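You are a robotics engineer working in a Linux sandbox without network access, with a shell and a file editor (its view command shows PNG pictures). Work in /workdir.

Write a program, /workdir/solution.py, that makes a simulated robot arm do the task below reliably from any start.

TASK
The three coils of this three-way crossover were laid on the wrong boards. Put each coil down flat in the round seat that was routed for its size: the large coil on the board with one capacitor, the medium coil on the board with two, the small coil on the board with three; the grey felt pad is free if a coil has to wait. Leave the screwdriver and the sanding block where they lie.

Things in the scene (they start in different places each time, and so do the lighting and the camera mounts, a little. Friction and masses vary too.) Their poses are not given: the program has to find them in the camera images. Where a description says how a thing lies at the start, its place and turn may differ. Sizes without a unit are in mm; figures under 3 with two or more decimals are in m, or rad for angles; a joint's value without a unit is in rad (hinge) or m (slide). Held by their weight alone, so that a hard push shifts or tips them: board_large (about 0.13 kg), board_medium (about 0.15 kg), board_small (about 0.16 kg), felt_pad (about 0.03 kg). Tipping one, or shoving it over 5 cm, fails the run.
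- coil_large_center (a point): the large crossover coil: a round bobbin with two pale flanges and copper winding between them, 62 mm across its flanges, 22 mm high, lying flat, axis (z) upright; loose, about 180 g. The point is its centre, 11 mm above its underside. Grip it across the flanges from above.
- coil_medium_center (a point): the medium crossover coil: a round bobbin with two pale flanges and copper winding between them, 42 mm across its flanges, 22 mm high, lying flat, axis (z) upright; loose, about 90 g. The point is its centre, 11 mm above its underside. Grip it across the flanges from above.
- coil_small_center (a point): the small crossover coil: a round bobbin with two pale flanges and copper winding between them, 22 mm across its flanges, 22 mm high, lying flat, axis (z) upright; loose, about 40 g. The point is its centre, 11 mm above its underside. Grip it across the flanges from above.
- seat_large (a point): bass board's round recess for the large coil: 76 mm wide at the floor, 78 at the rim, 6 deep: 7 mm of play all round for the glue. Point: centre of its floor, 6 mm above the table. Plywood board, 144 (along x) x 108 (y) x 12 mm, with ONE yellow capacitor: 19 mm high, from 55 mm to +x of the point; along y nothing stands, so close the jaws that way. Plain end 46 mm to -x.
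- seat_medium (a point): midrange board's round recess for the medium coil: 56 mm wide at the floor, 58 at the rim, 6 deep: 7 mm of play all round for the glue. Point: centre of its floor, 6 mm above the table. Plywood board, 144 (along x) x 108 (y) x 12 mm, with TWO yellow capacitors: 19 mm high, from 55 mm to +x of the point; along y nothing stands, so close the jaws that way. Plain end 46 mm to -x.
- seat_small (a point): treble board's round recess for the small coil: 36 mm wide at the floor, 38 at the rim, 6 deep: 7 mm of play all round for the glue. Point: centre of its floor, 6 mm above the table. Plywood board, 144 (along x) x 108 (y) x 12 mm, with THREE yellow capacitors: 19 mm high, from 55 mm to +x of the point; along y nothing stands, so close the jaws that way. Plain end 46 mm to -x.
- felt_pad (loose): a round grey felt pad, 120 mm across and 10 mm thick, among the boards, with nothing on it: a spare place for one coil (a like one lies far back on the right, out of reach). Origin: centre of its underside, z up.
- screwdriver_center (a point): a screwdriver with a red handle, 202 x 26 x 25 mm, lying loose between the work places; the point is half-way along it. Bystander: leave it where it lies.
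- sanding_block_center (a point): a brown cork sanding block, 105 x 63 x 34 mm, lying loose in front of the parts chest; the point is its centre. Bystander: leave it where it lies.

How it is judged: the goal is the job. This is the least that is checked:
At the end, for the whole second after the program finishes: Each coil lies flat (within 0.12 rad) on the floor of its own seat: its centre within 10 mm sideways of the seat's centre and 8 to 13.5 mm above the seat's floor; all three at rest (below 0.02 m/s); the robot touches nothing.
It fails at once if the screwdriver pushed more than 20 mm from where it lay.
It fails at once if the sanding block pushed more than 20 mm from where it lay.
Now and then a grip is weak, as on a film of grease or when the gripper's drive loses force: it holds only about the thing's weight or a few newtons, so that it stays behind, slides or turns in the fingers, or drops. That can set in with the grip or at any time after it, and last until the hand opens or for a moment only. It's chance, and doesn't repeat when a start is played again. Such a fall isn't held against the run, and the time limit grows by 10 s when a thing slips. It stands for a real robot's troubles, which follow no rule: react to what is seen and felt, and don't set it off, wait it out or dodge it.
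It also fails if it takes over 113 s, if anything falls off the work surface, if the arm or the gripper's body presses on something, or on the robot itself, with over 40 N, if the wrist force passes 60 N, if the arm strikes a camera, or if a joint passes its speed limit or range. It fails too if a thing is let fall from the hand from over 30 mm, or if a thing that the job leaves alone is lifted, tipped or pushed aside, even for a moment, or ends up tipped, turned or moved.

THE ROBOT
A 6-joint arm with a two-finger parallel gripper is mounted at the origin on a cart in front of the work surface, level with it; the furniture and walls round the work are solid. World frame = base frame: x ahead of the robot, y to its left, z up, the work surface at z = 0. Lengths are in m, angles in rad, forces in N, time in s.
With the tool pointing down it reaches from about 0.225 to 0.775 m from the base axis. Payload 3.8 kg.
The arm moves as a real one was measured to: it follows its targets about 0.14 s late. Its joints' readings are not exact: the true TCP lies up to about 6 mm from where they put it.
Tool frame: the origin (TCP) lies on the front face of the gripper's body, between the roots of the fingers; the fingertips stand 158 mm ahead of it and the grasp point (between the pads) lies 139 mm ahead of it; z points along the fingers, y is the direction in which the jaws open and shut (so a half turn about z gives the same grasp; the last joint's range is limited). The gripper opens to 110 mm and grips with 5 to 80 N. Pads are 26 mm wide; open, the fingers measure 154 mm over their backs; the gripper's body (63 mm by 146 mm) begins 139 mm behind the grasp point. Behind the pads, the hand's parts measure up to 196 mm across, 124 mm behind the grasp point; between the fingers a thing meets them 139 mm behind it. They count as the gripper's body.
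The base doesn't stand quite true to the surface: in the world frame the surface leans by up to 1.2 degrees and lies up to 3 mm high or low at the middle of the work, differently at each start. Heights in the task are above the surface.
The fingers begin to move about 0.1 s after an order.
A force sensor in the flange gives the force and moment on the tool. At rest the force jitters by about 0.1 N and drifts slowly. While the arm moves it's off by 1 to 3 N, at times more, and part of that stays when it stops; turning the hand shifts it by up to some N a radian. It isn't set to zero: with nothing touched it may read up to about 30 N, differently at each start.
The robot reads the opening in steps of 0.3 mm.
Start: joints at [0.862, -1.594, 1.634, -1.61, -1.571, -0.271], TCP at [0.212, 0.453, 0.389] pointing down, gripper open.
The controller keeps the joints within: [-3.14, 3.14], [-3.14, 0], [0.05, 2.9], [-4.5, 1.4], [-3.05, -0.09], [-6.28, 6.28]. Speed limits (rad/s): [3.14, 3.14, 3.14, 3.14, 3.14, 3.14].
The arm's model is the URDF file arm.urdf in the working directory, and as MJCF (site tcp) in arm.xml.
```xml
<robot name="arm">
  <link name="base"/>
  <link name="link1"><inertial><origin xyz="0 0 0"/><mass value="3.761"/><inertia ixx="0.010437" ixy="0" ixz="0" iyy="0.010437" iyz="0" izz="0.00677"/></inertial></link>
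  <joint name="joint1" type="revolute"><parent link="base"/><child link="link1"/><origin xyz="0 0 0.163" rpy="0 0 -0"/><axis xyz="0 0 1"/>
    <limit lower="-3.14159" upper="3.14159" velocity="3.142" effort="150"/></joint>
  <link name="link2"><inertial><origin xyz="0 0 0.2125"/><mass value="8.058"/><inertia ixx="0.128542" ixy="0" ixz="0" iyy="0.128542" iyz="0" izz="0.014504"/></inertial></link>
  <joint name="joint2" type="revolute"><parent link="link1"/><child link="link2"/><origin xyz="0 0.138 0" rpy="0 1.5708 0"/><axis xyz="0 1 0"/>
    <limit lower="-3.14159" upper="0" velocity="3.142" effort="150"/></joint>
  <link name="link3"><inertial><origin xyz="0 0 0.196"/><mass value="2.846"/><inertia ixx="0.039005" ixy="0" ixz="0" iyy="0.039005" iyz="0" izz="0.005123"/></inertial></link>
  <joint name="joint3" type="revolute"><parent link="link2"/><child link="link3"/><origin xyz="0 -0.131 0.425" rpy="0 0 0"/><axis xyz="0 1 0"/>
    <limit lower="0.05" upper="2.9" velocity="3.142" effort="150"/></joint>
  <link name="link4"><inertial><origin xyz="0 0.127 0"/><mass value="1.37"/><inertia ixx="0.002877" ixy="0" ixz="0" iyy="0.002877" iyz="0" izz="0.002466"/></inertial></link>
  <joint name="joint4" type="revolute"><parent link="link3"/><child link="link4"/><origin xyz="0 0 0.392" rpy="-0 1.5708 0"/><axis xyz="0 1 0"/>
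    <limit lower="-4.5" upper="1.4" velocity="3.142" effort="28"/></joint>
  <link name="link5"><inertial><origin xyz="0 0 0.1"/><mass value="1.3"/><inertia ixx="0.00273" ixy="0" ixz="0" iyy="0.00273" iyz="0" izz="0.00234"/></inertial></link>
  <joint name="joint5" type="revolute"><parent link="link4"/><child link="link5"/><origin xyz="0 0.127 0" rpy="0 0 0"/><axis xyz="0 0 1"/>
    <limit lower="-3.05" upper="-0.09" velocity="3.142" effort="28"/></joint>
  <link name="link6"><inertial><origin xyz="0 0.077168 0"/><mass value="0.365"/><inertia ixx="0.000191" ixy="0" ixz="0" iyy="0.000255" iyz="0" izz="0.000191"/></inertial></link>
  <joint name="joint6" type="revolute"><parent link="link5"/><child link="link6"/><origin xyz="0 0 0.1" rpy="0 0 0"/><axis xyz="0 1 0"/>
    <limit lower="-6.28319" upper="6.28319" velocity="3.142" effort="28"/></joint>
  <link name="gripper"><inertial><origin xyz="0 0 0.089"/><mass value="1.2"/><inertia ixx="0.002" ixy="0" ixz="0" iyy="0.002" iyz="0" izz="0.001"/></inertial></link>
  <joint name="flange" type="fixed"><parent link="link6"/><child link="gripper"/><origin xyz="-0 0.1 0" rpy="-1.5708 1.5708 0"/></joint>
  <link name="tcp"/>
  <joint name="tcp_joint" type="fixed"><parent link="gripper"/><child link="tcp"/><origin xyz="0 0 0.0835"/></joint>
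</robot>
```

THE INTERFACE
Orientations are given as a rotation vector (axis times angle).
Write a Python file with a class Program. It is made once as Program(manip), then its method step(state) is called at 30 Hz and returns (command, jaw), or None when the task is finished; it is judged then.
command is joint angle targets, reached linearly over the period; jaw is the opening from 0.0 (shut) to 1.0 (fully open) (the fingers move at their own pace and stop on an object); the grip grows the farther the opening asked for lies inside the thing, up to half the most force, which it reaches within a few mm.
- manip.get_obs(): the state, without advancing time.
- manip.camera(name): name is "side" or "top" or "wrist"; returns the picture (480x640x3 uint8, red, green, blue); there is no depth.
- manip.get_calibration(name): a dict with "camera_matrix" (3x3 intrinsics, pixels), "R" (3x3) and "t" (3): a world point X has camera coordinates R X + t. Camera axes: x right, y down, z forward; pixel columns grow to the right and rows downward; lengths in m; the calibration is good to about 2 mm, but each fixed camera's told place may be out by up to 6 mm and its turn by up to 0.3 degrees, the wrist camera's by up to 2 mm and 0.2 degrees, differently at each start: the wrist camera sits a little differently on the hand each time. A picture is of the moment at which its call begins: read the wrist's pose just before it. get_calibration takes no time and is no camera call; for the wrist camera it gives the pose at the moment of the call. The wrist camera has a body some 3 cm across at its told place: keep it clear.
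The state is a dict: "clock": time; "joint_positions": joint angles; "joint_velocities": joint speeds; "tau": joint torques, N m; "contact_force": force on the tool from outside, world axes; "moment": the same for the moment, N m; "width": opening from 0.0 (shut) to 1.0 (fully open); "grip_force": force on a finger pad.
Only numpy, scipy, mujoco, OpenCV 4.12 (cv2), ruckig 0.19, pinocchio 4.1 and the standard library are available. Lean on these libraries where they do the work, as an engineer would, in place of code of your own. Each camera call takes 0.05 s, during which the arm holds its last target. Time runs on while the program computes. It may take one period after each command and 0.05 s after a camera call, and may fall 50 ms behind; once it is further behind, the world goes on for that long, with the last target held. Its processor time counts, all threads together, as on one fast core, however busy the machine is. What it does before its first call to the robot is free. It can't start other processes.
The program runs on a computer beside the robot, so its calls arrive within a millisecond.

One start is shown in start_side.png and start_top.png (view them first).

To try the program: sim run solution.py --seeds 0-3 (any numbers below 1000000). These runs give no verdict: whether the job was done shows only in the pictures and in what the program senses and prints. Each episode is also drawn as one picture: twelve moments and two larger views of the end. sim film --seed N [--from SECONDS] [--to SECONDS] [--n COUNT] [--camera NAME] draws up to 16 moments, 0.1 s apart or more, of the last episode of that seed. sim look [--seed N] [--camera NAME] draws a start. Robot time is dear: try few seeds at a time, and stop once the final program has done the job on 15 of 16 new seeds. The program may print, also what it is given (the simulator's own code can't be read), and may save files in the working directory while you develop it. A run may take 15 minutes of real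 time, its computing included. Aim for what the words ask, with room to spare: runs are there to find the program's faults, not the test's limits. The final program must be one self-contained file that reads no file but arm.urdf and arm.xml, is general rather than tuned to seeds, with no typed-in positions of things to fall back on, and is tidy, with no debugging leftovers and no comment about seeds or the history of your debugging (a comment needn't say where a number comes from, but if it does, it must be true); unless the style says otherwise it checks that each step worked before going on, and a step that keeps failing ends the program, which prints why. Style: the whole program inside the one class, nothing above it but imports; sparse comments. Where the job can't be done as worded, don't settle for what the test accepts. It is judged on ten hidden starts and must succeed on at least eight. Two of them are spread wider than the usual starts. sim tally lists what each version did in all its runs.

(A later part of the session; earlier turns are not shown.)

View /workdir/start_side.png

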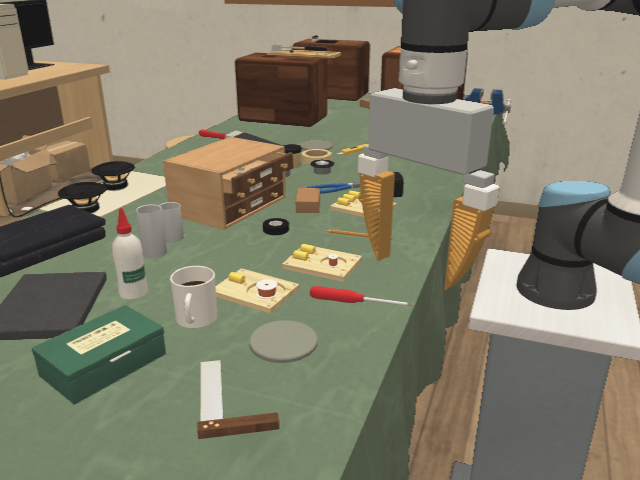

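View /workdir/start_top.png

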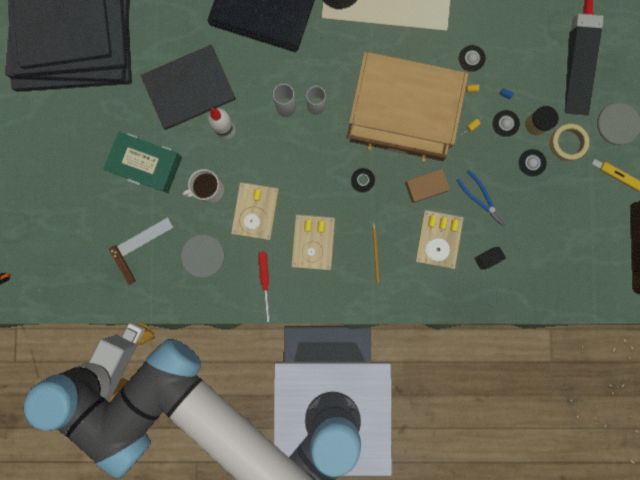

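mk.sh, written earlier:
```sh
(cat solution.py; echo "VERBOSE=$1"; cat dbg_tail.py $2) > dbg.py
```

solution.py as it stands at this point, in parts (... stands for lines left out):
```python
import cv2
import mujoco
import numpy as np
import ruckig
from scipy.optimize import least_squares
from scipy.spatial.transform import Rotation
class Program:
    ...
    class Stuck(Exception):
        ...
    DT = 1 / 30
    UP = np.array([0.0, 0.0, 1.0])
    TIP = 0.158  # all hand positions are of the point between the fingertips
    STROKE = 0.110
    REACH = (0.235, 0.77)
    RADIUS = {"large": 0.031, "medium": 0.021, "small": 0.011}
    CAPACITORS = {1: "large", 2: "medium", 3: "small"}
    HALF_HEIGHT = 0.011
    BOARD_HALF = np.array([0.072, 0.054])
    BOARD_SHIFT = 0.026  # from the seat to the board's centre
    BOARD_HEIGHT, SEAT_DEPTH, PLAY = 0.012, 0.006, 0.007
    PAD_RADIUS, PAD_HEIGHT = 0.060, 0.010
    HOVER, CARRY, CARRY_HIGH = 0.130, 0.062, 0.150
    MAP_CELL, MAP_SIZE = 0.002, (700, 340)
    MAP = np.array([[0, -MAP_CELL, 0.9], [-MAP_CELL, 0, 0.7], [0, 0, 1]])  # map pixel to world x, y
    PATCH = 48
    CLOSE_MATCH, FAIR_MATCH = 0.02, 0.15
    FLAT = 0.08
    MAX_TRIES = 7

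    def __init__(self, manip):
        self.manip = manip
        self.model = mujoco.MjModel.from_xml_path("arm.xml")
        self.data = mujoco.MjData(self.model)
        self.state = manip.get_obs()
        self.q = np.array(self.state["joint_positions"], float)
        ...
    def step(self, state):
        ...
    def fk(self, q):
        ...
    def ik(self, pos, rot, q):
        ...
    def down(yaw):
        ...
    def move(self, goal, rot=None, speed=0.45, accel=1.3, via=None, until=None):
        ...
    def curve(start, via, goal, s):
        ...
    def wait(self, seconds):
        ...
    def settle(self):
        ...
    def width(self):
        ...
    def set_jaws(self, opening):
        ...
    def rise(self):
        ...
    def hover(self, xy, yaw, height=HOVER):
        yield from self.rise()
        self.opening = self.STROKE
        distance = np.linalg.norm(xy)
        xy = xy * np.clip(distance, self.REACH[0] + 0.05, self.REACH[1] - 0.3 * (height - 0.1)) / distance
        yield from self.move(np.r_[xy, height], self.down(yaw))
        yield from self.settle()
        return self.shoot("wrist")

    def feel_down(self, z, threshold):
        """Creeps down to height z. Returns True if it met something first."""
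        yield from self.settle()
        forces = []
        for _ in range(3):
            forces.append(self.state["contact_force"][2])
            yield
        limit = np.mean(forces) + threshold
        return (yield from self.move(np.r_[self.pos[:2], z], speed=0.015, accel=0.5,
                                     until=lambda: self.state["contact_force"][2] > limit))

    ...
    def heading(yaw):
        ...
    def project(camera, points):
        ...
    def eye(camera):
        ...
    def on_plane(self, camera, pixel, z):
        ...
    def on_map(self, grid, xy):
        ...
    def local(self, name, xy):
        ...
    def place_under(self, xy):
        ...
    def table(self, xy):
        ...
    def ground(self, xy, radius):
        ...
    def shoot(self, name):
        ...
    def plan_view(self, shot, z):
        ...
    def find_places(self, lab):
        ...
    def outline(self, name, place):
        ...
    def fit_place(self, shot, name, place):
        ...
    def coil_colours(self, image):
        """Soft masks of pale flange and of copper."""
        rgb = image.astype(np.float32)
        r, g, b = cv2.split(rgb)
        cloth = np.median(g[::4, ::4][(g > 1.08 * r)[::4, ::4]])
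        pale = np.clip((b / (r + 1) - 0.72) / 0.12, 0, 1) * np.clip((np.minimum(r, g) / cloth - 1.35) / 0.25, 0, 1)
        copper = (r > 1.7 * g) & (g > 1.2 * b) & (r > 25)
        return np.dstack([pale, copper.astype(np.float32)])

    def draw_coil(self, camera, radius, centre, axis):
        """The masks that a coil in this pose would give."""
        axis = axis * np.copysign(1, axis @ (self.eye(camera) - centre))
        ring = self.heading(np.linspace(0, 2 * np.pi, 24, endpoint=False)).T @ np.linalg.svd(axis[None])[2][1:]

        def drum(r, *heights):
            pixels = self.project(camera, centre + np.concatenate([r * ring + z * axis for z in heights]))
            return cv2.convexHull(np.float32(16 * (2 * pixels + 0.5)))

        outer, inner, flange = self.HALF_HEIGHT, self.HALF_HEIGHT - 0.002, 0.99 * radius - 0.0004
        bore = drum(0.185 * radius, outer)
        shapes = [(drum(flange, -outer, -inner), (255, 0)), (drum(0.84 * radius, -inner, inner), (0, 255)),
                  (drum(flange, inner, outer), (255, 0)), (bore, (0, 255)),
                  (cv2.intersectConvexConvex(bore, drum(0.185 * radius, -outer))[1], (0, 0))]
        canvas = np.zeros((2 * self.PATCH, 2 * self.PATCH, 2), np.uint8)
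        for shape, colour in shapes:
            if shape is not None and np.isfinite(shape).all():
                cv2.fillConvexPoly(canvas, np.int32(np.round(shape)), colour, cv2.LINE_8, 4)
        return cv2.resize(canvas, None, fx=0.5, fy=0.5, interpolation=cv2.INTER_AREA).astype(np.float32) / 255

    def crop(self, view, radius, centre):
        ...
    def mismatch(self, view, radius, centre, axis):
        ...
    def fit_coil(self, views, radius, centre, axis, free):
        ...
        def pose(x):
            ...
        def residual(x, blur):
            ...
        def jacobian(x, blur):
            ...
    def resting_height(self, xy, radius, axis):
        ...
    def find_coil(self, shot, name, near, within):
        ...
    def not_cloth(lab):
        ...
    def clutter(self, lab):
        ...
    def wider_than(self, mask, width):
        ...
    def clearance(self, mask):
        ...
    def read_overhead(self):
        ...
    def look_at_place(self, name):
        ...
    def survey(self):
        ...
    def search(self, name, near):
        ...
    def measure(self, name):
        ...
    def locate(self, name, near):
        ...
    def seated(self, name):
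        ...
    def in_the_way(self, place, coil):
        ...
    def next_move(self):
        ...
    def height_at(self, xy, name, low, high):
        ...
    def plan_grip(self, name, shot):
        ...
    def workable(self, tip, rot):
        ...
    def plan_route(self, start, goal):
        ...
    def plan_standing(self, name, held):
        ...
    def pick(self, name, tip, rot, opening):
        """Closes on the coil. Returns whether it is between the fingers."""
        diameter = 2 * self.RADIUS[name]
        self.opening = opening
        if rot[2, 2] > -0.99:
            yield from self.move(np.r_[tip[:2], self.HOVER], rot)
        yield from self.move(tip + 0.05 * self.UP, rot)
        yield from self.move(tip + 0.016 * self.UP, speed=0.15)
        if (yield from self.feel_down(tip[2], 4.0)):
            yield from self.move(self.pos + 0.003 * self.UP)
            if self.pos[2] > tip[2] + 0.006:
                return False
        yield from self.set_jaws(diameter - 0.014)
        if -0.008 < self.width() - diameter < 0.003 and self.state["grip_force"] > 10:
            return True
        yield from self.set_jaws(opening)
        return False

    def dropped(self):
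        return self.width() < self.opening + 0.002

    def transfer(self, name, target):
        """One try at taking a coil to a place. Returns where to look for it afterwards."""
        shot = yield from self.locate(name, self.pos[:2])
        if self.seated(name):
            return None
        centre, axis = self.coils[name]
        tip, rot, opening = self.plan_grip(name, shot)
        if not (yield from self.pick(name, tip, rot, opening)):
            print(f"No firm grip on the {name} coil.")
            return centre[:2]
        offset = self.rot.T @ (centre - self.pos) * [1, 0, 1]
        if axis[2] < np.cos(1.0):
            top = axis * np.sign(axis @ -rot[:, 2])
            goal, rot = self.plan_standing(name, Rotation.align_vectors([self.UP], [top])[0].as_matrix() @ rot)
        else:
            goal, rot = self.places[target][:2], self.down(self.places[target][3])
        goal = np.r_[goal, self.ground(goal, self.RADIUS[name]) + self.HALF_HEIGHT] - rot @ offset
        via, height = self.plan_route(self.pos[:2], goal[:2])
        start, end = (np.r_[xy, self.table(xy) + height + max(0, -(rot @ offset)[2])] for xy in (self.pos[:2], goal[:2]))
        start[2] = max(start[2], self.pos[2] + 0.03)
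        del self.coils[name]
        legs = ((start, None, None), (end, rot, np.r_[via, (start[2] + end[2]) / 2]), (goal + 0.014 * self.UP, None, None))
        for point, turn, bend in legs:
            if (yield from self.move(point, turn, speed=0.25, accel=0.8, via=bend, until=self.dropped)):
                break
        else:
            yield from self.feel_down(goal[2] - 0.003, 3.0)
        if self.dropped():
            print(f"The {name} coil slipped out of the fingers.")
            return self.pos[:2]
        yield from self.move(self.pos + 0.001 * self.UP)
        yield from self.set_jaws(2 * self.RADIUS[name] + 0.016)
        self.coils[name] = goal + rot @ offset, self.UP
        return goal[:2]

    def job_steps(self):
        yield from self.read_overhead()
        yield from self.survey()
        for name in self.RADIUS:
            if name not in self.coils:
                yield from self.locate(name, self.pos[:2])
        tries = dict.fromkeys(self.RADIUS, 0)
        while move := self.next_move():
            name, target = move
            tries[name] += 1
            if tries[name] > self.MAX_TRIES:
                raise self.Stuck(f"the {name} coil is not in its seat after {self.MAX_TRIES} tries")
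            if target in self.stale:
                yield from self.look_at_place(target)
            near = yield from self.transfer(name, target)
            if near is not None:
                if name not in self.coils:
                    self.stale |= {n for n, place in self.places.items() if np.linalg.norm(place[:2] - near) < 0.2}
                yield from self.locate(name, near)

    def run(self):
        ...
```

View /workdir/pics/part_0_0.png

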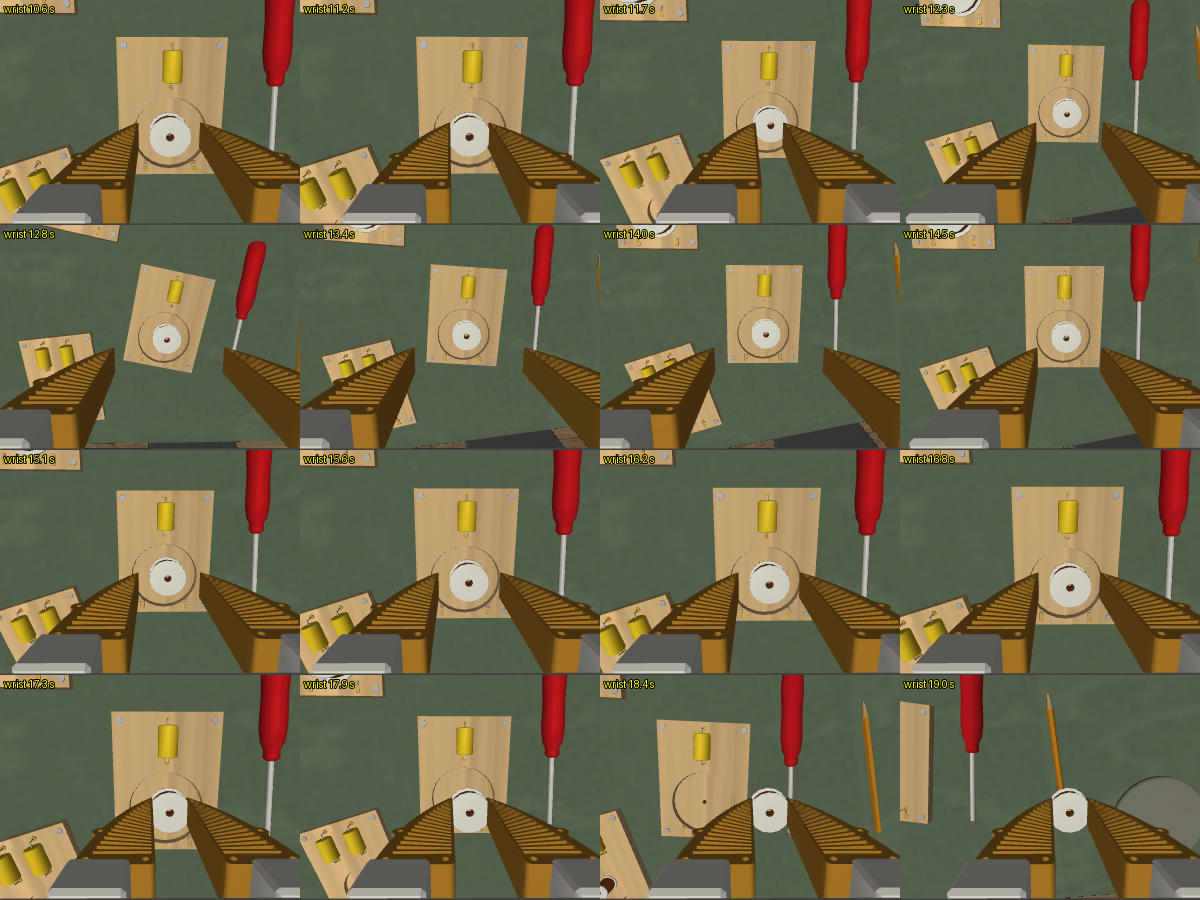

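```bash
cd /workdir; cat > t4.py <<'E'
from solution import *
import pickle,glob,time
np.set_printoptions(precision=4,suppress=True,linewidth=150)
p=Program.__new__(Program); V=[]
for f in sorted(glob.glob('data/r_*'))[-2:]:
    d=pickle.load(open(f,'rb'))
    for t,n,shot,pl in d['shots'][1:6]+d['shots'][-4:-1]:
        p.places=pl; xy=p.on_plane(shot[1],[340,215],.02)[:2]
        for c,r in p.RADIUS.items():
            m,ce,ax=p.find_coil(shot,c,xy,.05)
            if m<.1:
                view=(p.coil_colours(shot[0]),shot[1]); pa,cam=p.crop(view,r,ce); dr=p.draw_coil(cam,r,ce,ax)
                print(c,m,ax,p.crop((shot[0],shot[1]),r,ce)[0][30,24],p.crop((shot[0],shot[1]),r,ce)[0][2,24],np.median(shot[0][:200].reshape(-1,3),0))
                V.append(np.vstack([p.crop(shot,r,ce)[0][...,::-1]/255]+[np.dstack([k[...,0],k[...,0],k[...,0]+k[...,1]]) for k in (pa,dr,abs(pa-dr))]))
cv2.imwrite('m.png',cv2.resize((np.hstack(V).clip(0,1)*255).astype(np.uint8),None,fx=3,fy=3,interpolation=0))
E
python t4.py
```

View /workdir/m.png

```text
medium 0.014216956 [0. 0. 1.] [194 189 171] [178 162 115] [ 89. 104.  79.]
large 0.010067438 [0. 0. 1.] [186 181 164] [189 172 123] [85. 99. 75.]
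small 0.02707252 [0.0993 0.0616 0.9932] [191 186 168] [184 167 118] [ 87. 102.  77.]
medium 0.014255347 [0. 0. 1.] [191 187 169] [177 161 113] [ 87. 103.  78.]
small 0.02211424 [0.1966 0.069  0.9781] [185 181 162] [189 172 121] [85. 99. 74.]
medium 0.0052847387 [0. 0. 1.] [191 187 170] [118 119 105] [ 88. 104.  79.]
small 0.018893039 [0.0153 0.0036 0.9999] [178 177 171] [176 152 112] [78. 90. 72.]
large 0.012416094 [0. 0. 1.] [173 172 166] [179 155 114] [75. 87. 69.]
medium 0.0080957515 [0. 0. 1.] [174 173 168] [170 147 107] [76. 87. 69.]
medium 0.003211409 [0. 0. 1.] [175 174 169] [170 146 107] [76. 87. 69.]
small 0.01569 [0. 0. 1.] [177 176 171] [166 143 104] [78. 90. 71.]
small 0.015251495 [0. 0. 1.] [177 177 171] [166 143 104] [78. 90. 71.]
small 0.014977896 [0. 0. 1.] [177 177 171] [166 143 104] [78. 90. 71.]
/workdir/solution.py:321: RuntimeWarning: invalid value encountered in cast
  cv2.fillConvexPoly(canvas, np.int32(np.round(shape)), colour, cv2.LINE_8, 4)
```

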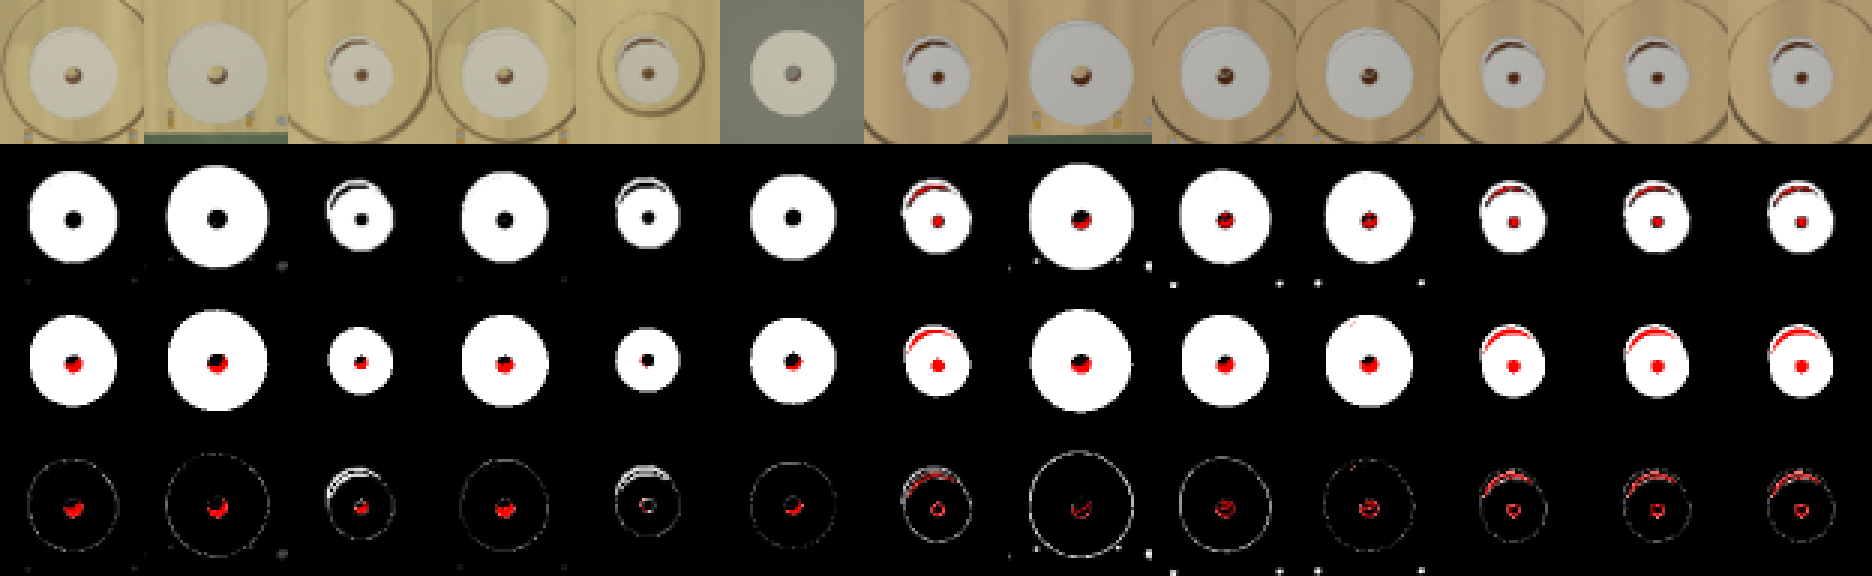

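```bash
cd /workdir; python - <<'E'
s=open('solution.py').read()
s=s.replace("copper = (r > 1.7 * g) & (g > 1.2 * b) & (r > 25)","copper = (r > 1.2 * g) & (r - g > 1.15 * (g - b)) & (g > 1.1 * b) & (r > 25)")
a=s.index("            return cv2.convexHull(np.float32(16"); b=s.index("        return cv2.resize(canvas, None")
s=s[:a]+'''            return cv2.convexHull(np.int32(np.round(16 * (2 * pixels + 0.5))))

        outer, inner, flange = self.HALF_HEIGHT, self.HALF_HEIGHT - self.TH, 0.99 * radius - self.FR
        canvas = np.zeros((2 * self.PATCH, 2 * self.PATCH, 2), np.uint8)
        for shape, colour in ((drum(flange, -outer, -inner), (255, 0)), (drum(self.W*radius-self.W0, -inner, inner), (0, 255)),
                              (drum(flange, inner, outer), (255, 0)), (drum(self.B * radius, outer), (0, 255))):
            cv2.fillConvexPoly(canvas, shape, colour, cv2.LINE_8, 4)
        near, far = (cv2.fillConvexPoly(np.zeros(canvas.shape[:2], np.uint8), drum(self.B * radius, z), 1, cv2.LINE_8, 4)
                     for z in (outer, -outer))
        canvas[(near & far) > 0] = 0
'''+s[b:]
s=s.replace("    PATCH = 48\n","    PATCH = 48\n    TH,FR,W,W0,B=.002,.0004,.84,0,.185\n")
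open('solution.py','w').write(s)
E
cat > t5.py <<'E'
from solution import *
import pickle,glob,time
from scipy.optimize import minimize
np.set_printoptions(precision=4,suppress=True,linewidth=150)
p=Program.__new__(Program); S=[]
for f in sorted(glob.glob('data/p0*')):
    d=pickle.load(open(f,'rb')); img,c=d['top']; P=c['camera_matrix']@np.c_[c['R'],c['t']]
    pl=p.find_places(p.plan_view((img,P),.012))
    def col(n,dx,dy,z):
        q=pl[n]; u,v=p.project(P,np.r_[q[:2]+dx*p.heading(q[3])+dy*p.heading(q[3]+1.57),z]).round().astype(int); return img[v-1:v+2,u-1:u+2].mean((0,1))
    g=img[...,1][img[...,1]>1.08*img[...,0]]; cl=np.median(g)
    w,k,pa=col('large',.06,.035,.012),col('small',.0,.017,.034),col('pad',0,0,.01)
    print('wood',round(w[2]/w[0],2),'coil',round(k[2]/k[0],2),'coil/cloth',round(min(k[:2])/cl,2),'pad/cloth',round(min(pa[:2])/cl,2))
def add(shot,pl):
    p.places=pl
    for c,r in p.RADIUS.items():
        for n in pl:
            if np.linalg.norm(p.project(shot[1],pl[n][:3])-[320,240])>210: continue
            m,ce,ax=p.find_coil(shot,c,pl[n][:2],.02)
            if m<.05:
                v=(p.coil_colours(shot[0]),shot[1]); ce[2]=p.ground(ce[:2],r)+.011
                S.append((v,r,p.fit_coil([v],r,ce,p.UP,(0,1))[0]))
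for f in sorted(glob.glob('data/r_*'))[-2:]:
    d=pickle.load(open(f,'rb'))
    for t,n,shot,pl in d['shots'][5:14]: add(shot,pl)
for f in sorted(glob.glob('data/p1*')):
    d=pickle.load(open(f,'rb')); pl=p.find_places(p.plan_view(d['top'],.012)); p.places=pl
    for isb,pos,yaw,shot,st in d['looks']:
        if pos[2]>.1: n=p.place_under(pos[:2]); pl[n]=p.fit_place(shot,n,pl[n])
    for l in d['looks']:
        if l[1][2]>.1: add(l[3],pl)
def sc(x):
    p.TH,p.FR,p.W,p.W0,p.B=x*[.001,.001,.1,.001,.1]
    return np.array([p.mismatch(v,r,c,p.UP) for v,r,c in S])
x0=np.array([2,.4,8.4,0.,1.85]); print(np.array([r for _,r,_ in S])); print(sc(x0))
r=minimize(lambda x:sc(x).sum(),x0,method='Nelder-Mead',options=dict(initial_simplex=np.r_[[x0],x0+.3*np.eye(5)],maxfev=400)); print(r.x,sc(r.x))
E
python t5.py
```

```text
wood 0.69 coil 0.94 coil/cloth 1.79 pad/cloth 1.08
wood 0.72 coil 1.06 coil/cloth 1.93 pad/cloth 1.09
wood 0.68 coil 0.98 coil/cloth 1.88 pad/cloth 1.15
wood 0.73 coil 0.98 coil/cloth 1.88 pad/cloth 1.1
wood 0.71 coil 1.04 coil/cloth 1.94 pad/cloth 1.1
wood 0.71 coil 1.04 coil/cloth 1.93 pad/cloth 1.09
wood 0.69 coil 1.02 coil/cloth 1.95 pad/cloth 1.1
wood 0.76 coil 1.04 coil/cloth 1.89 pad/cloth 1.07
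wood 0.72 coil 1.04 coil/cloth 1.93 pad/cloth 1.09
wood 0.72 coil 0.95 coil/cloth 1.78 pad/cloth 1.09
wood 0.69 coil 0.97 coil/cloth 1.83 pad/cloth 1.12
wood 0.69 coil 1.02 coil/cloth 1.98 pad/cloth 1.12
wood 0.71 coil 1.03 coil/cloth 1.89 pad/cloth 1.1
[0.021 0.031 0.021 0.031 0.031 0.011 0.011 0.011 0.011 0.021 0.011 0.021 0.021 0.021 0.021 0.021 0.031 0.031 0.011 0.011 0.031 0.021 0.011 0.031
 0.021 0.011]
[0.0038 0.0641 0.0018 0.0021 0.0017 0.0429 0.1341 0.0411 0.0133 0.0026 0.0258 0.0024 0.0024 0.0022 0.0022 0.0013 0.0017 0.0024 0.0073 0.0065 0.0013
 0.0024 0.0053 0.0018 0.0027 0.0077]
[2.1409 0.5169 8.2589 0.3768 1.6135] [0.0031 0.0619 0.0016 0.0023 0.0019 0.0272 0.1101 0.0264 0.007  0.0025 0.0221 0.0019 0.0018 0.0018 0.0016 0.0016 0.0022 0.0026 0.0051 0.0039 0.0019
 0.0021 0.0065 0.0016 0.0019 0.0046]
```

```bash
cd /workdir; python - <<'E'
s=open('solution.py').read()
s=s.replace("    TH,FR,W,W0,B=.002,.0004,.84,0,.185\n","")
a=s.index("        outer, inner, flange ="); b=s.index("        return cv2.resize(canvas, None")
s=s[:a]+'''        outer, inner = self.HALF_HEIGHT, self.HALF_HEIGHT - 0.002
        flange, winding, bore = 0.99 * radius - 0.0005, 0.81 * radius, 0.17 * radius
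        canvas = np.zeros((2 * self.PATCH, 2 * self.PATCH, 2), np.uint8)
        for shape, colour in ((drum(flange, -outer, -inner), (255, 0)), (drum(winding, -inner, inner), (0, 255)),
                              (drum(flange, inner, outer), (255, 0)), (drum(bore, outer), (0, 255))):
            cv2.fillConvexPoly(canvas, shape, colour, cv2.LINE_8, 4)
        near, far = (cv2.fillConvexPoly(np.zeros(canvas.shape[:2], np.uint8), drum(bore, z), 1, cv2.LINE_8, 4)
                     for z in (outer, -outer))
        canvas[(near & far) > 0] = 0
'''+s[b:]
s=s.replace("(b / (r + 1) - 0.72) / 0.12","(b / (r + 1) - 0.73) / 0.11").replace("CLOSE_MATCH, FAIR_MATCH = 0.02,","CLOSE_MATCH, FAIR_MATCH = 0.025,")
s=s.replace("""yield from self.set_jaws(diameter - 0.014)
        if -0.008 < self.width() - diameter < 0.003 and self.state["grip_force"] > 10:""","""yield from self.set_jaws(diameter - 0.018)
        if not self.dropped() and self.width() < diameter + 0.003 and self.state["grip_force"] > 10:""")
open('solution.py','w').write(s)
E
cat >> dbg_tail.py <<'E'
    def dropped(s):
        g=s.state['grip_force']; r=super().dropped()
        weak=g<30
        if weak!=getattr(s,'weak',False): print(s.T(),'weak' if weak else 'firm',round(g,1),s.pos,round(s.width()*1000,1))
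        s.weak=weak
        return r
E
sh mk.sh 0; sim run dbg.py --seeds 2-7
```

```text
seed 2: ran (56.29 s, 0.82 s of it while the program computed)
  peaks (forces smoothed over 0.04 s; joint_speed as a share of its limit): {'wrist_N': 20.7, 'joint_speed': 0.35}
  printed:
    [10.5] weak 16.5 [ 0.4318 -0.0132  0.02  ] 37.0
    The medium coil slipped out of the fingers.
    [16.6] firm 40.0 [ 0.4316 -0.0139  0.0187] 35.0
    [27.9] weak 26.9 [0.6389 0.0584 0.0661] 56.6
    [28.0] firm 40.1 [0.6388 0.0584 0.0663] 54.0
    All three coils are in their seats.
    data/r_1799216425875090115.pkl final mm {'large': array([0.6, 0. ]), 'small': array([ 0.7, -0.1]), 'medium': array([ 0.3, -0.4])}
seed 3: ran (57.0 s, 1.0 s of it while the program computed)
  peaks (forces smoothed over 0.04 s; joint_speed as a share of its limit): {'wrist_N': 26.24, 'joint_speed': 0.37}
  printed:
    [43.0] weak 9.0 [0.3839 0.2259 0.022 ] 38.6
    The medium coil slipped out of the fingers.
    [48.6] firm 40.0 [0.3839 0.2271 0.021 ] 35.0
    All three coils are in their seats.
    data/r_1799216420812928215.pkl final mm {'large': array([0.9, 0.6]), 'small': array([1.3, 0.6]), 'medium': array([0. , 0.3])}
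seed 4: ran (52.43 s, 0.78 s of it while the program computed)
  peaks (forces smoothed over 0.04 s; joint_speed as a share of its limit): {'wrist_N': 19.75, 'joint_speed': 0.4}
  printed:
    [11.7] weak 19.6 [0.4003 0.2716 0.025 ] 37.3
    [16.2] feel place False 0.0 w 37.9 gf 17.1
    [22.7] firm 40.0 [0.6863 0.1135 0.0272] 55.9
    All three coils are in their seats.
    data/r_1799216424868884986.pkl final mm {'large': array([0.3, 1. ]), 'small': array([0.8, 0.6]), 'medium': array([0.9, 0.3])}
seed 5: ran (64.4 s, 0.75 s of it while the program computed)
  peaks (forces smoothed over 0.04 s; joint_speed as a share of its limit): {'wrist_N': 28.27, 'joint_speed': 0.47}
  printed:
    [33.5] weak 12.3 [ 0.429  -0.0044  0.0189] 17.4
    The small coil slipped out of the fingers.
    [39.6] firm 40.0 [ 0.4289 -0.0052  0.0184] 13.8
    [39.6] weak 22.3 [ 0.4289 -0.0052  0.0184] 15.1
    The small coil slipped out of the fingers.
    [45.9] firm 40.0 [ 0.4288 -0.0056  0.0184] 13.8
    All three coils are in their seats.
    data/r_1799216420553309329.pkl final mm {'large': array([ 0.3, -0. ]), 'small': array([0.9, 0.2]), 'medium': array([ 1.5, -0.3])}
seed 6: ran (49.82 s, 0.77 s of it while the program computed)
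  peaks (forces smoothed over 0.04 s; joint_speed as a share of its limit): {'wrist_N': 23.76, 'joint_speed': 0.38}
  printed:
    All three coils are in their seats.
    data/r_1799216463913478632.pkl final mm {'large': array([ 0.2, -0.5]), 'small': array([ 0.9, -0.1]), 'medium': array([1. , 0.2])}
seed 7: ran (48.48 s, 0.83 s of it while the program computed)
  peaks (forces smoothed over 0.04 s; joint_speed as a share of its limit): {'wrist_N': 18.77, 'joint_speed': 0.34}
  printed:
    [41.2] weak 27.3 [0.7064 0.1508 0.0318] 36.3
    All three coils are in their seats.
    data/r_1799216465661837203.pkl final mm {'large': array([0.5, 0.5]), 'small': array([1. , 0.9]), 'medium': array([-0.5,  1. ])}
seed 2 drawn, picture: /workdir/pics/film_25_2.png
seed 3 drawn, picture: /workdir/pics/film_25_3.png
seed 4 drawn, picture: /workdir/pics/film_25_4.png
seed 5 drawn, picture: /workdir/pics/film_25_5.png
seed 6 drawn, picture: /workdir/pics/film_25_6.png
seed 7 drawn, picture: /workdir/pics/film_25_7.png
6 run
```

View /workdir/pics/film_25_5.png

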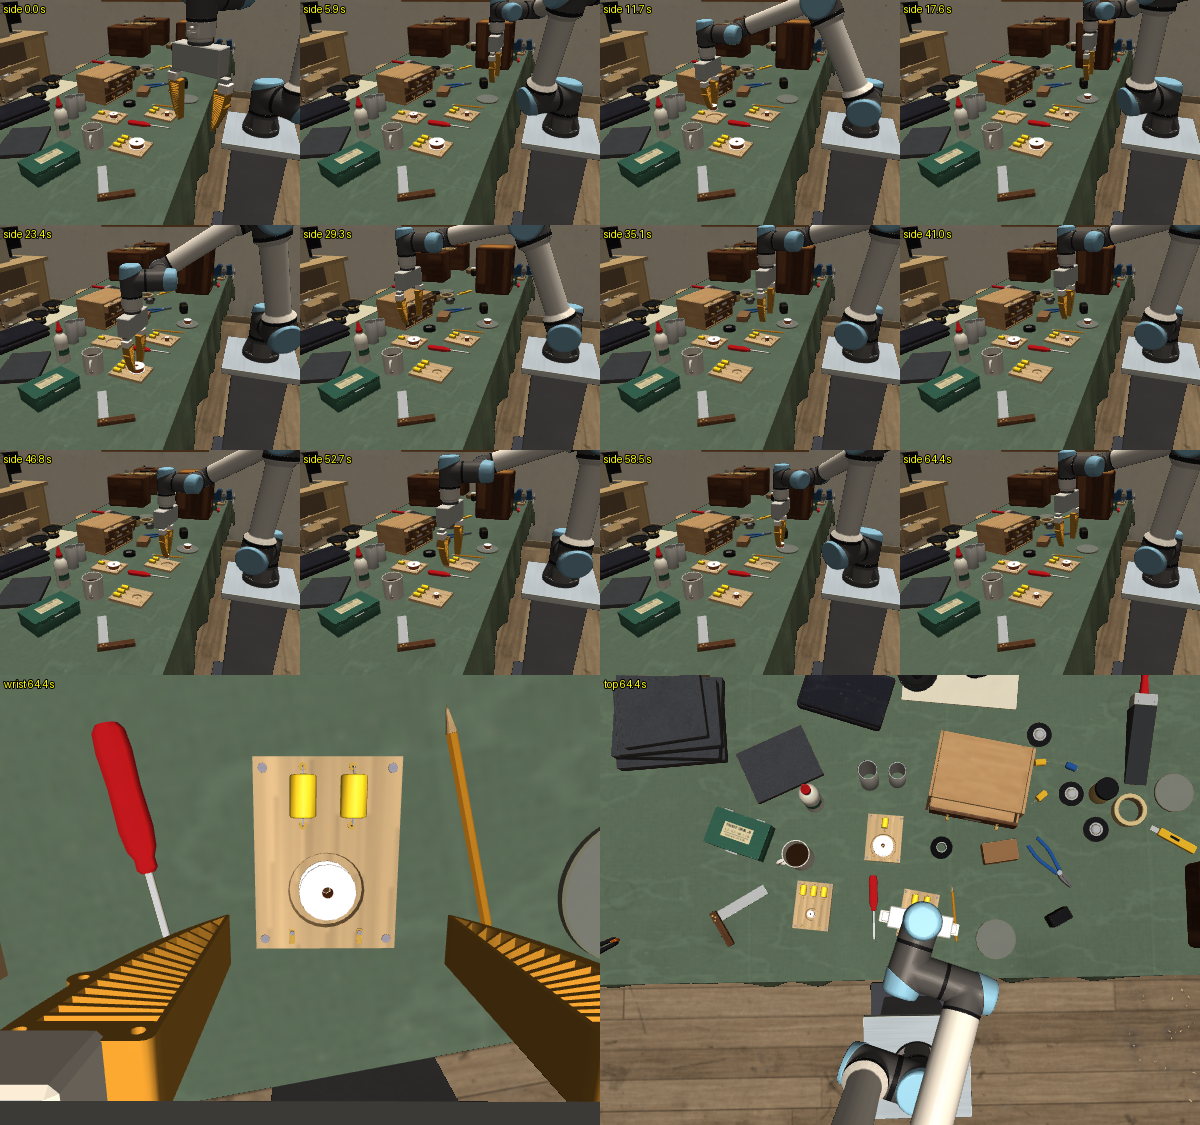

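```bash
cd /workdir; python - <<'E'
s=open('solution.py').read()
a=s.index("        del self.coils[name]\n"); b=s.index("    def job_steps")
s=s[:a]+'''        del self.coils[name]
        gripped_at = self.pos
        if (yield from self.move(start, speed=0.2, accel=0.8, until=self.weak)):
            print(f"The grip on the {name} coil gave way as it was lifted.")
            goal = gripped_at
        else:
            yield from self.move(end, rot, 0.25, 0.8, np.r_[via, (start[2] + end[2]) / 2], until=self.dropped)
        if not (yield from self.set_down(name, goal)):
            print(f"The {name} coil slipped out of the fingers.")
            return self.pos[:2]
        self.coils[name] = self.pos + self.rot @ offset, self.UP
        return self.pos[:2]

'''+s[b:]
s=s.replace('''    def transfer(self''','''    def weak(self):
        return self.state["grip_force"] < self.FIRM

    def set_down(self, name, goal):
        """Lowers the coil until it bears, then lets go. Returns False if it was lost before that."""
        # The margin allows for a coil that has slid down in the fingers.
        above = goal + 0.014 * self.UP
        if not self.dropped() and self.pos[2] > above[2]:
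            yield from self.move(above, speed=0.2, accel=0.8, until=self.dropped)
        yield from self.settle()
        if self.dropped():
            return False
        yield from self.feel_down(goal[2] - 0.003, 2.5)
        yield from self.move(self.pos + 0.001 * self.UP)
        yield from self.set_jaws(2 * self.RADIUS[name] + 0.016)
        return True

    def transfer(self''')
s=s.replace('''        yield from self.settle()
        forces = []''','''        forces = []''').replace('''        if (yield from self.feel_down(tip[2], 4.0)):''','''        yield from self.settle()
        if (yield from self.feel_down(tip[2], 4.0)):''')
s=s.replace('self.state["grip_force"] > 10:','not self.weak():').replace("speed=0.015, accel","speed=0.013, accel")
s=s.replace("    FLAT = 0.08\n","    FLAT = 0.08\n    FIRM = 30.0\n").replace("MAX_TRIES = 7","MAX_TRIES = 9")
open('solution.py','w').write(s)
E
cat > drop_tail.py <<'E'
Base2=Program
class Program(Base2):
    def __init__(s,m):
        s.rng=np.random.default_rng(time.time_ns()); s.left=list(DROPS); s.dropat=None; s.openuntil=-1; s.cur=None
        super().__init__(m)
    def transfer(s,n,t):
        s.cur=n; return (yield from super().transfer(n,t))
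    def move(s,goal,rot=None,speed=.45,accel=1.3,via=None,until=None):
        if via is not None and s.cur in s.left:
            s.left.remove(s.cur); s.dropat=s.state['clock']+s.rng.uniform(.3,np.linalg.norm(goal-s.pos)/speed+.3)
        return (yield from super().move(goal,rot,speed,accel,via,until))
    def step(s,st):
        r=super().step(st)
        if r is None: return r
        if s.dropat and st['clock']>s.dropat:
            s.dropat=None; s.openuntil=st['clock']+.25; print(s.T(),'FORCED DROP',s.cur,s.pos)
        if st['clock']<s.openuntil: return r[0],(2*s.RADIUS[s.cur]+.004)/.11
        return r
    def measure(s,name):
        r=yield from Base.measure(s,name)
        c=s.coils.get(name)
        if c is None or c[1][2]<1: print(s.T(),'measure',name,c,round(float(s.last),3), c and round(1000*(c[0][2]-s.resting_height(c[0][:2],s.RADIUS[name],c[1])),1))
        return r
DROPS=['small','medium','large']
E
sh mk.sh 0 drop_tail.py; sim run dbg.py --seeds 8-13
```

```text
seed 8: stopped at 9.73 s: the program stopped with an error, or used up its computing time (9.73 s, 0.7 s of it while the program computed)
  peaks (forces smoothed over 0.04 s; joint_speed as a share of its limit): {'wrist_N': 1.96, 'joint_speed': 0.44}
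  printed:
    Traceback (most recent call last):
      File "/workdir/dbg.py", line 776, in step
        r=super().step(st)
      File "/workdir/dbg.py", line 739, in step
        r=super().step(st)
      File "/workdir/dbg.py", line 53, in step
        next(self.job)
        ~~~~^^^^^^^^^^
      File "/workdir/dbg.py", line 722, in run
        yield from self.job_steps()
      File "/workdir/dbg.py", line 714, in job_steps
        near = yield from self.transfer(name, target)
               ^^^^^^^^^^^^^^^^^^^^^^^^^^^^^^^^^^^^^^
      File "/workdir/dbg.py", line 770, in transfer
        s.cur=n; return (yield from super().transfer(n,t))
                         ^^^^^^^^^^^^^^^^^^^^^^^^^^^^^^^^
      File "/workdir/dbg.py", line 757, in transfer
        return (yield from super().transfer(n,t))
                ^^^^^^^^^^^^^^^^^^^^^^^^^^^^^^^^
      File "/workdir/dbg.py", line 674, in transfer
        if not (yield from self.pick(name, tip, rot, opening)):
                ^^^^^^^^^^^^^^^^^^^^^^^^^^^^^^^^^^^^^^^^^^^^^
      File "/workdir/dbg.py", line 642, in pick
        if not self.dropped() and self.width() < diameter + 0.003 and not self.weak():
                                                                          ~~~~~~~~~^^
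    TypeError: 'bool' object is not callable
    [9.7] firm 40.0 [ 0.3257 -0.2708  0.0232] 37.9
seed 9: stopped at 11.66 s: the program stopped with an error, or used up its computing time (11.66 s, 0.76 s of it while the program computed)
  peaks (forces smoothed over 0.04 s; joint_speed as a share of its limit): {'wrist_N': 1.97, 'joint_speed': 0.4}
  printed:
    Traceback (most recent call last):
      File "/workdir/dbg.py", line 776, in step
        r=super().step(st)
      File "/workdir/dbg.py", line 739, in step
        r=super().step(st)
      File "/workdir/dbg.py", line 53, in step
        next(self.job)
        ~~~~^^^^^^^^^^
      File "/workdir/dbg.py", line 722, in run
        yield from self.job_steps()
      File "/workdir/dbg.py", line 714, in job_steps
        near = yield from self.transfer(name, target)
               ^^^^^^^^^^^^^^^^^^^^^^^^^^^^^^^^^^^^^^
      File "/workdir/dbg.py", line 770, in transfer
        s.cur=n; return (yield from super().transfer(n,t))
                         ^^^^^^^^^^^^^^^^^^^^^^^^^^^^^^^^
      File "/workdir/dbg.py", line 757, in transfer
        return (yield from super().transfer(n,t))
                ^^^^^^^^^^^^^^^^^^^^^^^^^^^^^^^^
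      File "/workdir/dbg.py", line 674, in transfer
        if not (yield from self.pick(name, tip, rot, opening)):
                ^^^^^^^^^^^^^^^^^^^^^^^^^^^^^^^^^^^^^^^^^^^^^
      File "/workdir/dbg.py", line 642, in pick
        if not self.dropped() and self.width() < diameter + 0.003 and not self.weak():
                                                                          ~~~~~~~~~^^
    TypeError: 'bool' object is not callable
    [11.7] firm 40.0 [0.4468 0.2802 0.02  ] 37.9
seed 10: stopped at 10.89 s: the program stopped with an error, or used up its computing time (10.89 s, 0.69 s of it while the program computed)
  peaks (forces smoothed over 0.04 s; joint_speed as a share of its limit): {'wrist_N': 1.97, 'joint_speed': 0.46}
  printed:
    Traceback (most recent call last):
      File "/workdir/dbg.py", line 776, in step
        r=super().step(st)
      File "/workdir/dbg.py", line 739, in step
        r=super().step(st)
      File "/workdir/dbg.py", line 53, in step
        next(self.job)
        ~~~~^^^^^^^^^^
      File "/workdir/dbg.py", line 722, in run
        yield from self.job_steps()
      File "/workdir/dbg.py", line 714, in job_steps
        near = yield from self.transfer(name, target)
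               ^^^^^^^^^^^^^^^^^^^^^^^^^^^^^^^^^^^^^^
      File "/workdir/dbg.py", line 770, in transfer
        s.cur=n; return (yield from super().transfer(n,t))
                         ^^^^^^^^^^^^^^^^^^^^^^^^^^^^^^^^
      File "/workdir/dbg.py", line 757, in transfer
        return (yield from super().transfer(n,t))
                ^^^^^^^^^^^^^^^^^^^^^^^^^^^^^^^^
      File "/workdir/dbg.py", line 674, in transfer
        if not (yield from self.pick(name, tip, rot, opening)):
                ^^^^^^^^^^^^^^^^^^^^^^^^^^^^^^^^^^^^^^^^^^^^^
      File "/workdir/dbg.py", line 642, in pick
        if not self.dropped() and self.width() < diameter + 0.003 and not self.weak():
                                                                          ~~~~~~~~~^^
    TypeError: 'bool' object is not callable
    [10.9] firm 40.0 [0.4276 0.0185 0.022 ] 37.9
seed 11: stopped at 10.07 s: the program stopped with an error, or used up its computing time (10.07 s, 0.67 s of it while the program computed)
  peaks (forces smoothed over 0.04 s; joint_speed as a share of its limit): {'wrist_N': 1.96, 'joint_speed': 0.42}
  printed:
    Traceback (most recent call last):
      File "/workdir/dbg.py", line 776, in step
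        r=super().step(st)
      File "/workdir/dbg.py", line 739, in step
        r=super().step(st)
      File "/workdir/dbg.py", line 53, in step
        next(self.job)
        ~~~~^^^^^^^^^^
      File "/workdir/dbg.py", line 722, in run
        yield from self.job_steps()
      File "/workdir/dbg.py", line 714, in job_steps
        near = yield from self.transfer(name, target)
               ^^^^^^^^^^^^^^^^^^^^^^^^^^^^^^^^^^^^^^
      File "/workdir/dbg.py", line 770, in transfer
        s.cur=n; return (yield from super().transfer(n,t))
                         ^^^^^^^^^^^^^^^^^^^^^^^^^^^^^^^^
      File "/workdir/dbg.py", line 757, in transfer
        return (yield from super().transfer(n,t))
                ^^^^^^^^^^^^^^^^^^^^^^^^^^^^^^^^
      File "/workdir/dbg.py", line 674, in transfer
        if not (yield from self.pick(name, tip, rot, opening)):
                ^^^^^^^^^^^^^^^^^^^^^^^^^^^^^^^^^^^^^^^^^^^^^
      File "/workdir/dbg.py", line 642, in pick
        if not self.dropped() and self.width() < diameter + 0.003 and not self.weak():
                                                                          ~~~~~~~~~^^
    TypeError: 'bool' object is not callable
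    [10.1] firm 40.0 [ 0.4019 -0.2804  0.0189] 37.9
seed 12: stopped at 10.17 s: the program stopped with an error, or used up its computing time (10.17 s, 0.74 s of it while the program computed)
  peaks (forces smoothed over 0.04 s; joint_speed as a share of its limit): {'wrist_N': 1.96, 'joint_speed': 0.39}
  printed:
    Traceback (most recent call last):
      File "/workdir/dbg.py", line 776, in step
        r=super().step(st)
      File "/workdir/dbg.py", line 739, in step
        r=super().step(st)
      File "/workdir/dbg.py", line 53, in step
        next(self.job)
        ~~~~^^^^^^^^^^
      File "/workdir/dbg.py", line 722, in run
        yield from self.job_steps()
      File "/workdir/dbg.py", line 714, in job_steps
        near = yield from self.transfer(name, target)
               ^^^^^^^^^^^^^^^^^^^^^^^^^^^^^^^^^^^^^^
      File "/workdir/dbg.py", line 770, in transfer
        s.cur=n; return (yield from super().transfer(n,t))
                         ^^^^^^^^^^^^^^^^^^^^^^^^^^^^^^^^
      File "/workdir/dbg.py", line 757, in transfer
        return (yield from super().transfer(n,t))
                ^^^^^^^^^^^^^^^^^^^^^^^^^^^^^^^^
      File "/workdir/dbg.py", line 674, in transfer
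        if not (yield from self.pick(name, tip, rot, opening)):
                ^^^^^^^^^^^^^^^^^^^^^^^^^^^^^^^^^^^^^^^^^^^^^
      File "/workdir/dbg.py", line 642, in pick
        if not self.dropped() and self.width() < diameter + 0.003 and not self.weak():
                                                                          ~~~~~~~~~^^
    TypeError: 'bool' object is not callable
    [10.2] firm 40.0 [ 0.4309 -0.2758  0.0256] 37.6
seed 13: stopped at 11.12 s: the program stopped with an error, or used up its computing time (11.12 s, 0.72 s of it while the program computed)
  peaks (forces smoothed over 0.04 s; joint_speed as a share of its limit): {'wrist_N': 1.97, 'joint_speed': 0.47}
  printed:
    Traceback (most recent call last):
      File "/workdir/dbg.py", line 776, in step
        r=super().step(st)
      File "/workdir/dbg.py", line 739, in step
        r=super().step(st)
      File "/workdir/dbg.py", line 53, in step
        next(self.job)
        ~~~~^^^^^^^^^^
      File "/workdir/dbg.py", line 722, in run
        yield from self.job_steps()
      File "/workdir/dbg.py", line 714, in job_steps
        near = yield from self.transfer(name, target)
               ^^^^^^^^^^^^^^^^^^^^^^^^^^^^^^^^^^^^^^
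      File "/workdir/dbg.py", line 770, in transfer
        s.cur=n; return (yield from super().transfer(n,t))
                         ^^^^^^^^^^^^^^^^^^^^^^^^^^^^^^^^
      File "/workdir/dbg.py", line 757, in transfer
        return (yield from super().transfer(n,t))
                ^^^^^^^^^^^^^^^^^^^^^^^^^^^^^^^^
      File "/workdir/dbg.py", line 674, in transfer
        if not (yield from self.pick(name, tip, rot, opening)):
                ^^^^^^^^^^^^^^^^^^^^^^^^^^^^^^^^^^^^^^^^^^^^^
      File "/workdir/dbg.py", line 642, in pick
        if not self.dropped() and self.width() < diameter + 0.003 and not self.weak():
                                                                          ~~~~~~~~~^^
    TypeError: 'bool' object is not callable
    [11.1] firm 40.0 [0.4102 0.2563 0.0246] 37.6
seed 8 drawn, picture: /workdir/pics/film_31_8.png
seed 9 drawn, picture: /workdir/pics/film_31_9.png
seed 10 drawn, picture: /workdir/pics/film_31_10.png
seed 11 drawn, picture: /workdir/pics/film_31_11.png
seed 12 drawn, picture: /workdir/pics/film_31_12.png
seed 13 drawn, picture: /workdir/pics/film_31_13.png
6 run
```

```bash
cd /workdir; sed -i "s/getattr(s,'weak',False)/getattr(s,'wk',False)/; s/s.weak=weak/s.wk=weak/" dbg_tail.py; sh mk.sh 0 drop_tail.py; sim run dbg.py --seeds 8-11 | grep -v -e ' firm ' -e 'weak 0.0'
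```

```text
seed 8: ran (95.58 s, 1.82 s of it while the program computed)
  peaks (forces smoothed over 0.04 s; joint_speed as a share of its limit): {'wrist_N': 15.07, 'joint_speed': 0.48}
  printed:
    The grip on the medium coil gave way as it was lifted.
    [10.0] weak 4.5 [ 0.3257 -0.2709  0.0259] 39.5
    [10.9] feel place False 0.0 w 39.9 gf 4.3
    [17.9] FORCED DROP medium [ 0.4161 -0.0724  0.0674]
    [18.0] weak 3.8 [ 0.4241 -0.0493  0.0674] 39.2
    The medium coil slipped out of the fingers.
    [24.0] measure medium (array([ 0.4241, -0.0992,  0.0161]), array([0.0241, 0.0186, 0.9995])) 0.002 -0.9
    [30.3] FORCED DROP large [ 0.5966 -0.0664  0.0668]
    [30.4] weak 2.3 [ 0.588  -0.0844  0.0669] 60.1
    The large coil slipped out of the fingers.
    [34.4] measure large (array([ 0.5948, -0.0771,  0.0159]), array([0.0135, 0.0039, 0.9999])) 0.001 -0.1
    [36.4] measure large (array([ 0.5948, -0.0772,  0.0158]), array([ 0.026 , -0.0026,  0.9997])) 0.001 -0.6
    [52.6] FORCED DROP small [0.6183 0.1168 0.0662]
    [52.8] weak 4.5 [0.6268 0.1219 0.0662] 18.0
    The small coil slipped out of the fingers.
    [57.0] measure small (array([0.6647, 0.1572, 0.024 ]), array([-0.697 , -0.7171,  0.0011])) 0.04 -3.2
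    [59.4] measure medium (array([ 0.4241, -0.0992,  0.0159]), array([0.0222, 0.0213, 0.9995])) 0.001 -1.1
    [72.7] measure small (array([0.6647, 0.1571, 0.0243]), array([-0.6863, -0.7273,  0.0011])) 0.042 -2.7
    [82.0] feel place False 0.0 w 10.3 gf 40.0
    All three coils are in their seats.
    data/r_1799216591672940363.pkl final mm {'large': array([-0.8,  0.6]), 'medium': array([1.9, 0.8]), 'small': array([0.3, 1. ])}
seed 9: ran (81.59 s, 1.34 s of it while the program computed)
  peaks (forces smoothed over 0.04 s; joint_speed as a share of its limit): {'wrist_N': 20.6, 'joint_speed': 0.65}
  printed:
    [14.6] FORCED DROP medium [ 0.3735 -0.2433  0.0699]
    [14.8] weak 0.4 [ 0.37   -0.2681  0.0701] 41.5
    The medium coil slipped out of the fingers.
    [18.3] measure medium (array([ 0.3718, -0.2575,  0.0269]), array([0.066 , 0.4021, 0.9132])) 0.002 0.3
    [24.8] FORCED DROP large [0.5006 0.2167 0.0649]
    [24.9] weak 0.2 [0.4838 0.2282 0.0651] 61.4
    The large coil slipped out of the fingers.
    [29.0] measure large (array([0.4837, 0.2029, 0.0203]), array([ 0.0252, -0.2482,  0.9684])) 0.024 -1.6
    [32.1] measure large (array([0.4837, 0.2029, 0.0205]), array([ 0.018 , -0.2474,  0.9687])) 0.024 -1.4
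    [47.9] FORCED DROP small [0.4768 0.05   0.0668]
    [48.1] weak 0.6 [0.4943 0.0678 0.0665] 21.2
    The small coil slipped out of the fingers.
    [52.5] measure small (array([0.425 , 0.1039, 0.0124]), array([ 0.0246, -0.0039,  0.9997])) 0.007 -3.8
    [55.8] measure medium (array([ 0.3718, -0.2572,  0.0267]), array([0.068 , 0.4006, 0.9137])) 0.002 0.1
    [70.3] measure small (array([0.4251, 0.1039, 0.0124]), array([0.0207, 0.0001, 0.9998])) 0.007 -3.7
    [78.5] feel place False 0.0 w 18.0 gf 40.0
    All three coils are in their seats.
    data/r_1799216590632777259.pkl final mm {'large': array([1. , 0.3]), 'medium': array([ 3.5, -0.8]), 'small': array([ 1.6, -0.2])}
seed 10: stopped at 39.16 s: the force at the wrist passed 60 N (39.16 s, 0.98 s of it while the program computed)
  peaks (forces smoothed over 0.04 s; joint_speed as a share of its limit): {'wrist_N': 63.61, 'joint_speed': 0.46}
  printed:
    [12.3] FORCED DROP medium [0.5558 0.0292 0.0663]
    [12.4] weak 0.3 [0.5807 0.0313 0.066 ] 41.5
    The medium coil slipped out of the fingers.
    [16.2] measure medium (array([0.5672, 0.0266, 0.0128]), array([-0.0059, -0.009 ,  0.9999])) 0.001 -2.6
    [22.1] FORCED DROP large [0.4    0.305  0.0701]
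    [22.2] weak 0.1 [0.3985 0.2804 0.0699] 61.7
    The large coil slipped out of the fingers.
    [26.6] measure large (array([0.394 , 0.2677, 0.0323]), array([0.083 , 0.9933, 0.081 ])) 0.045 -7.5
    [30.2] measure large (array([0.3945, 0.2677, 0.0323]), array([0.0806, 0.9928, 0.0886])) 0.04 -7.5
seed 11: ran (65.3 s, 1.43 s of it while the program computed)
  peaks (forces smoothed over 0.04 s; joint_speed as a share of its limit): {'wrist_N': 23.07, 'joint_speed': 0.62}
  printed:
    [11.9] FORCED DROP medium [ 0.5543 -0.1163  0.064 ]
    [12.0] weak 0.3 [ 0.5658 -0.0961  0.064 ] 41.5
    The medium coil slipped out of the fingers.
    [17.6] measure medium (array([ 0.5705, -0.077 ,  0.0137]), array([0.0032, 0.0138, 0.9999])) 0.001 0.1
    [23.9] FORCED DROP large [ 0.3838 -0.2046  0.0639]
    [24.0] weak 0.1 [ 0.3882 -0.2283  0.064 ] 61.7
    The large coil slipped out of the fingers.
    [28.3] measure large (array([ 0.3919, -0.2058,  0.02  ]), array([0.0576, 0.2333, 0.9707])) 0.021 0.0
    [31.4] measure large (array([ 0.3918, -0.2057,  0.0204]), array([0.0665, 0.2477, 0.9665])) 0.021 -0.1
    [48.2] FORCED DROP small [0.43   0.1407 0.0617]
    [48.4] weak 0.5 [0.4318 0.1236 0.0618] 21.2
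    The small coil slipped out of the fingers.
    [53.0] measure medium (array([ 0.5705, -0.0771,  0.0134]), array([0.0011, 0.0205, 0.9998])) 0.001 -0.4
    All three coils are in their seats.
    data/r_1799216589066026868.pkl final mm {'large': array([-0.5, -2.1]), 'small': array([ 3.8, -1.9]), 'medium': array([0.1, 0.4])}
seed 8 drawn, picture: /workdir/pics/film_35_8.png
seed 9 drawn, picture: /workdir/pics/film_35_9.png
seed 10 drawn, picture: /workdir/pics/film_35_10.png
seed 11 drawn, picture: /workdir/pics/film_35_11.png
4 run
```

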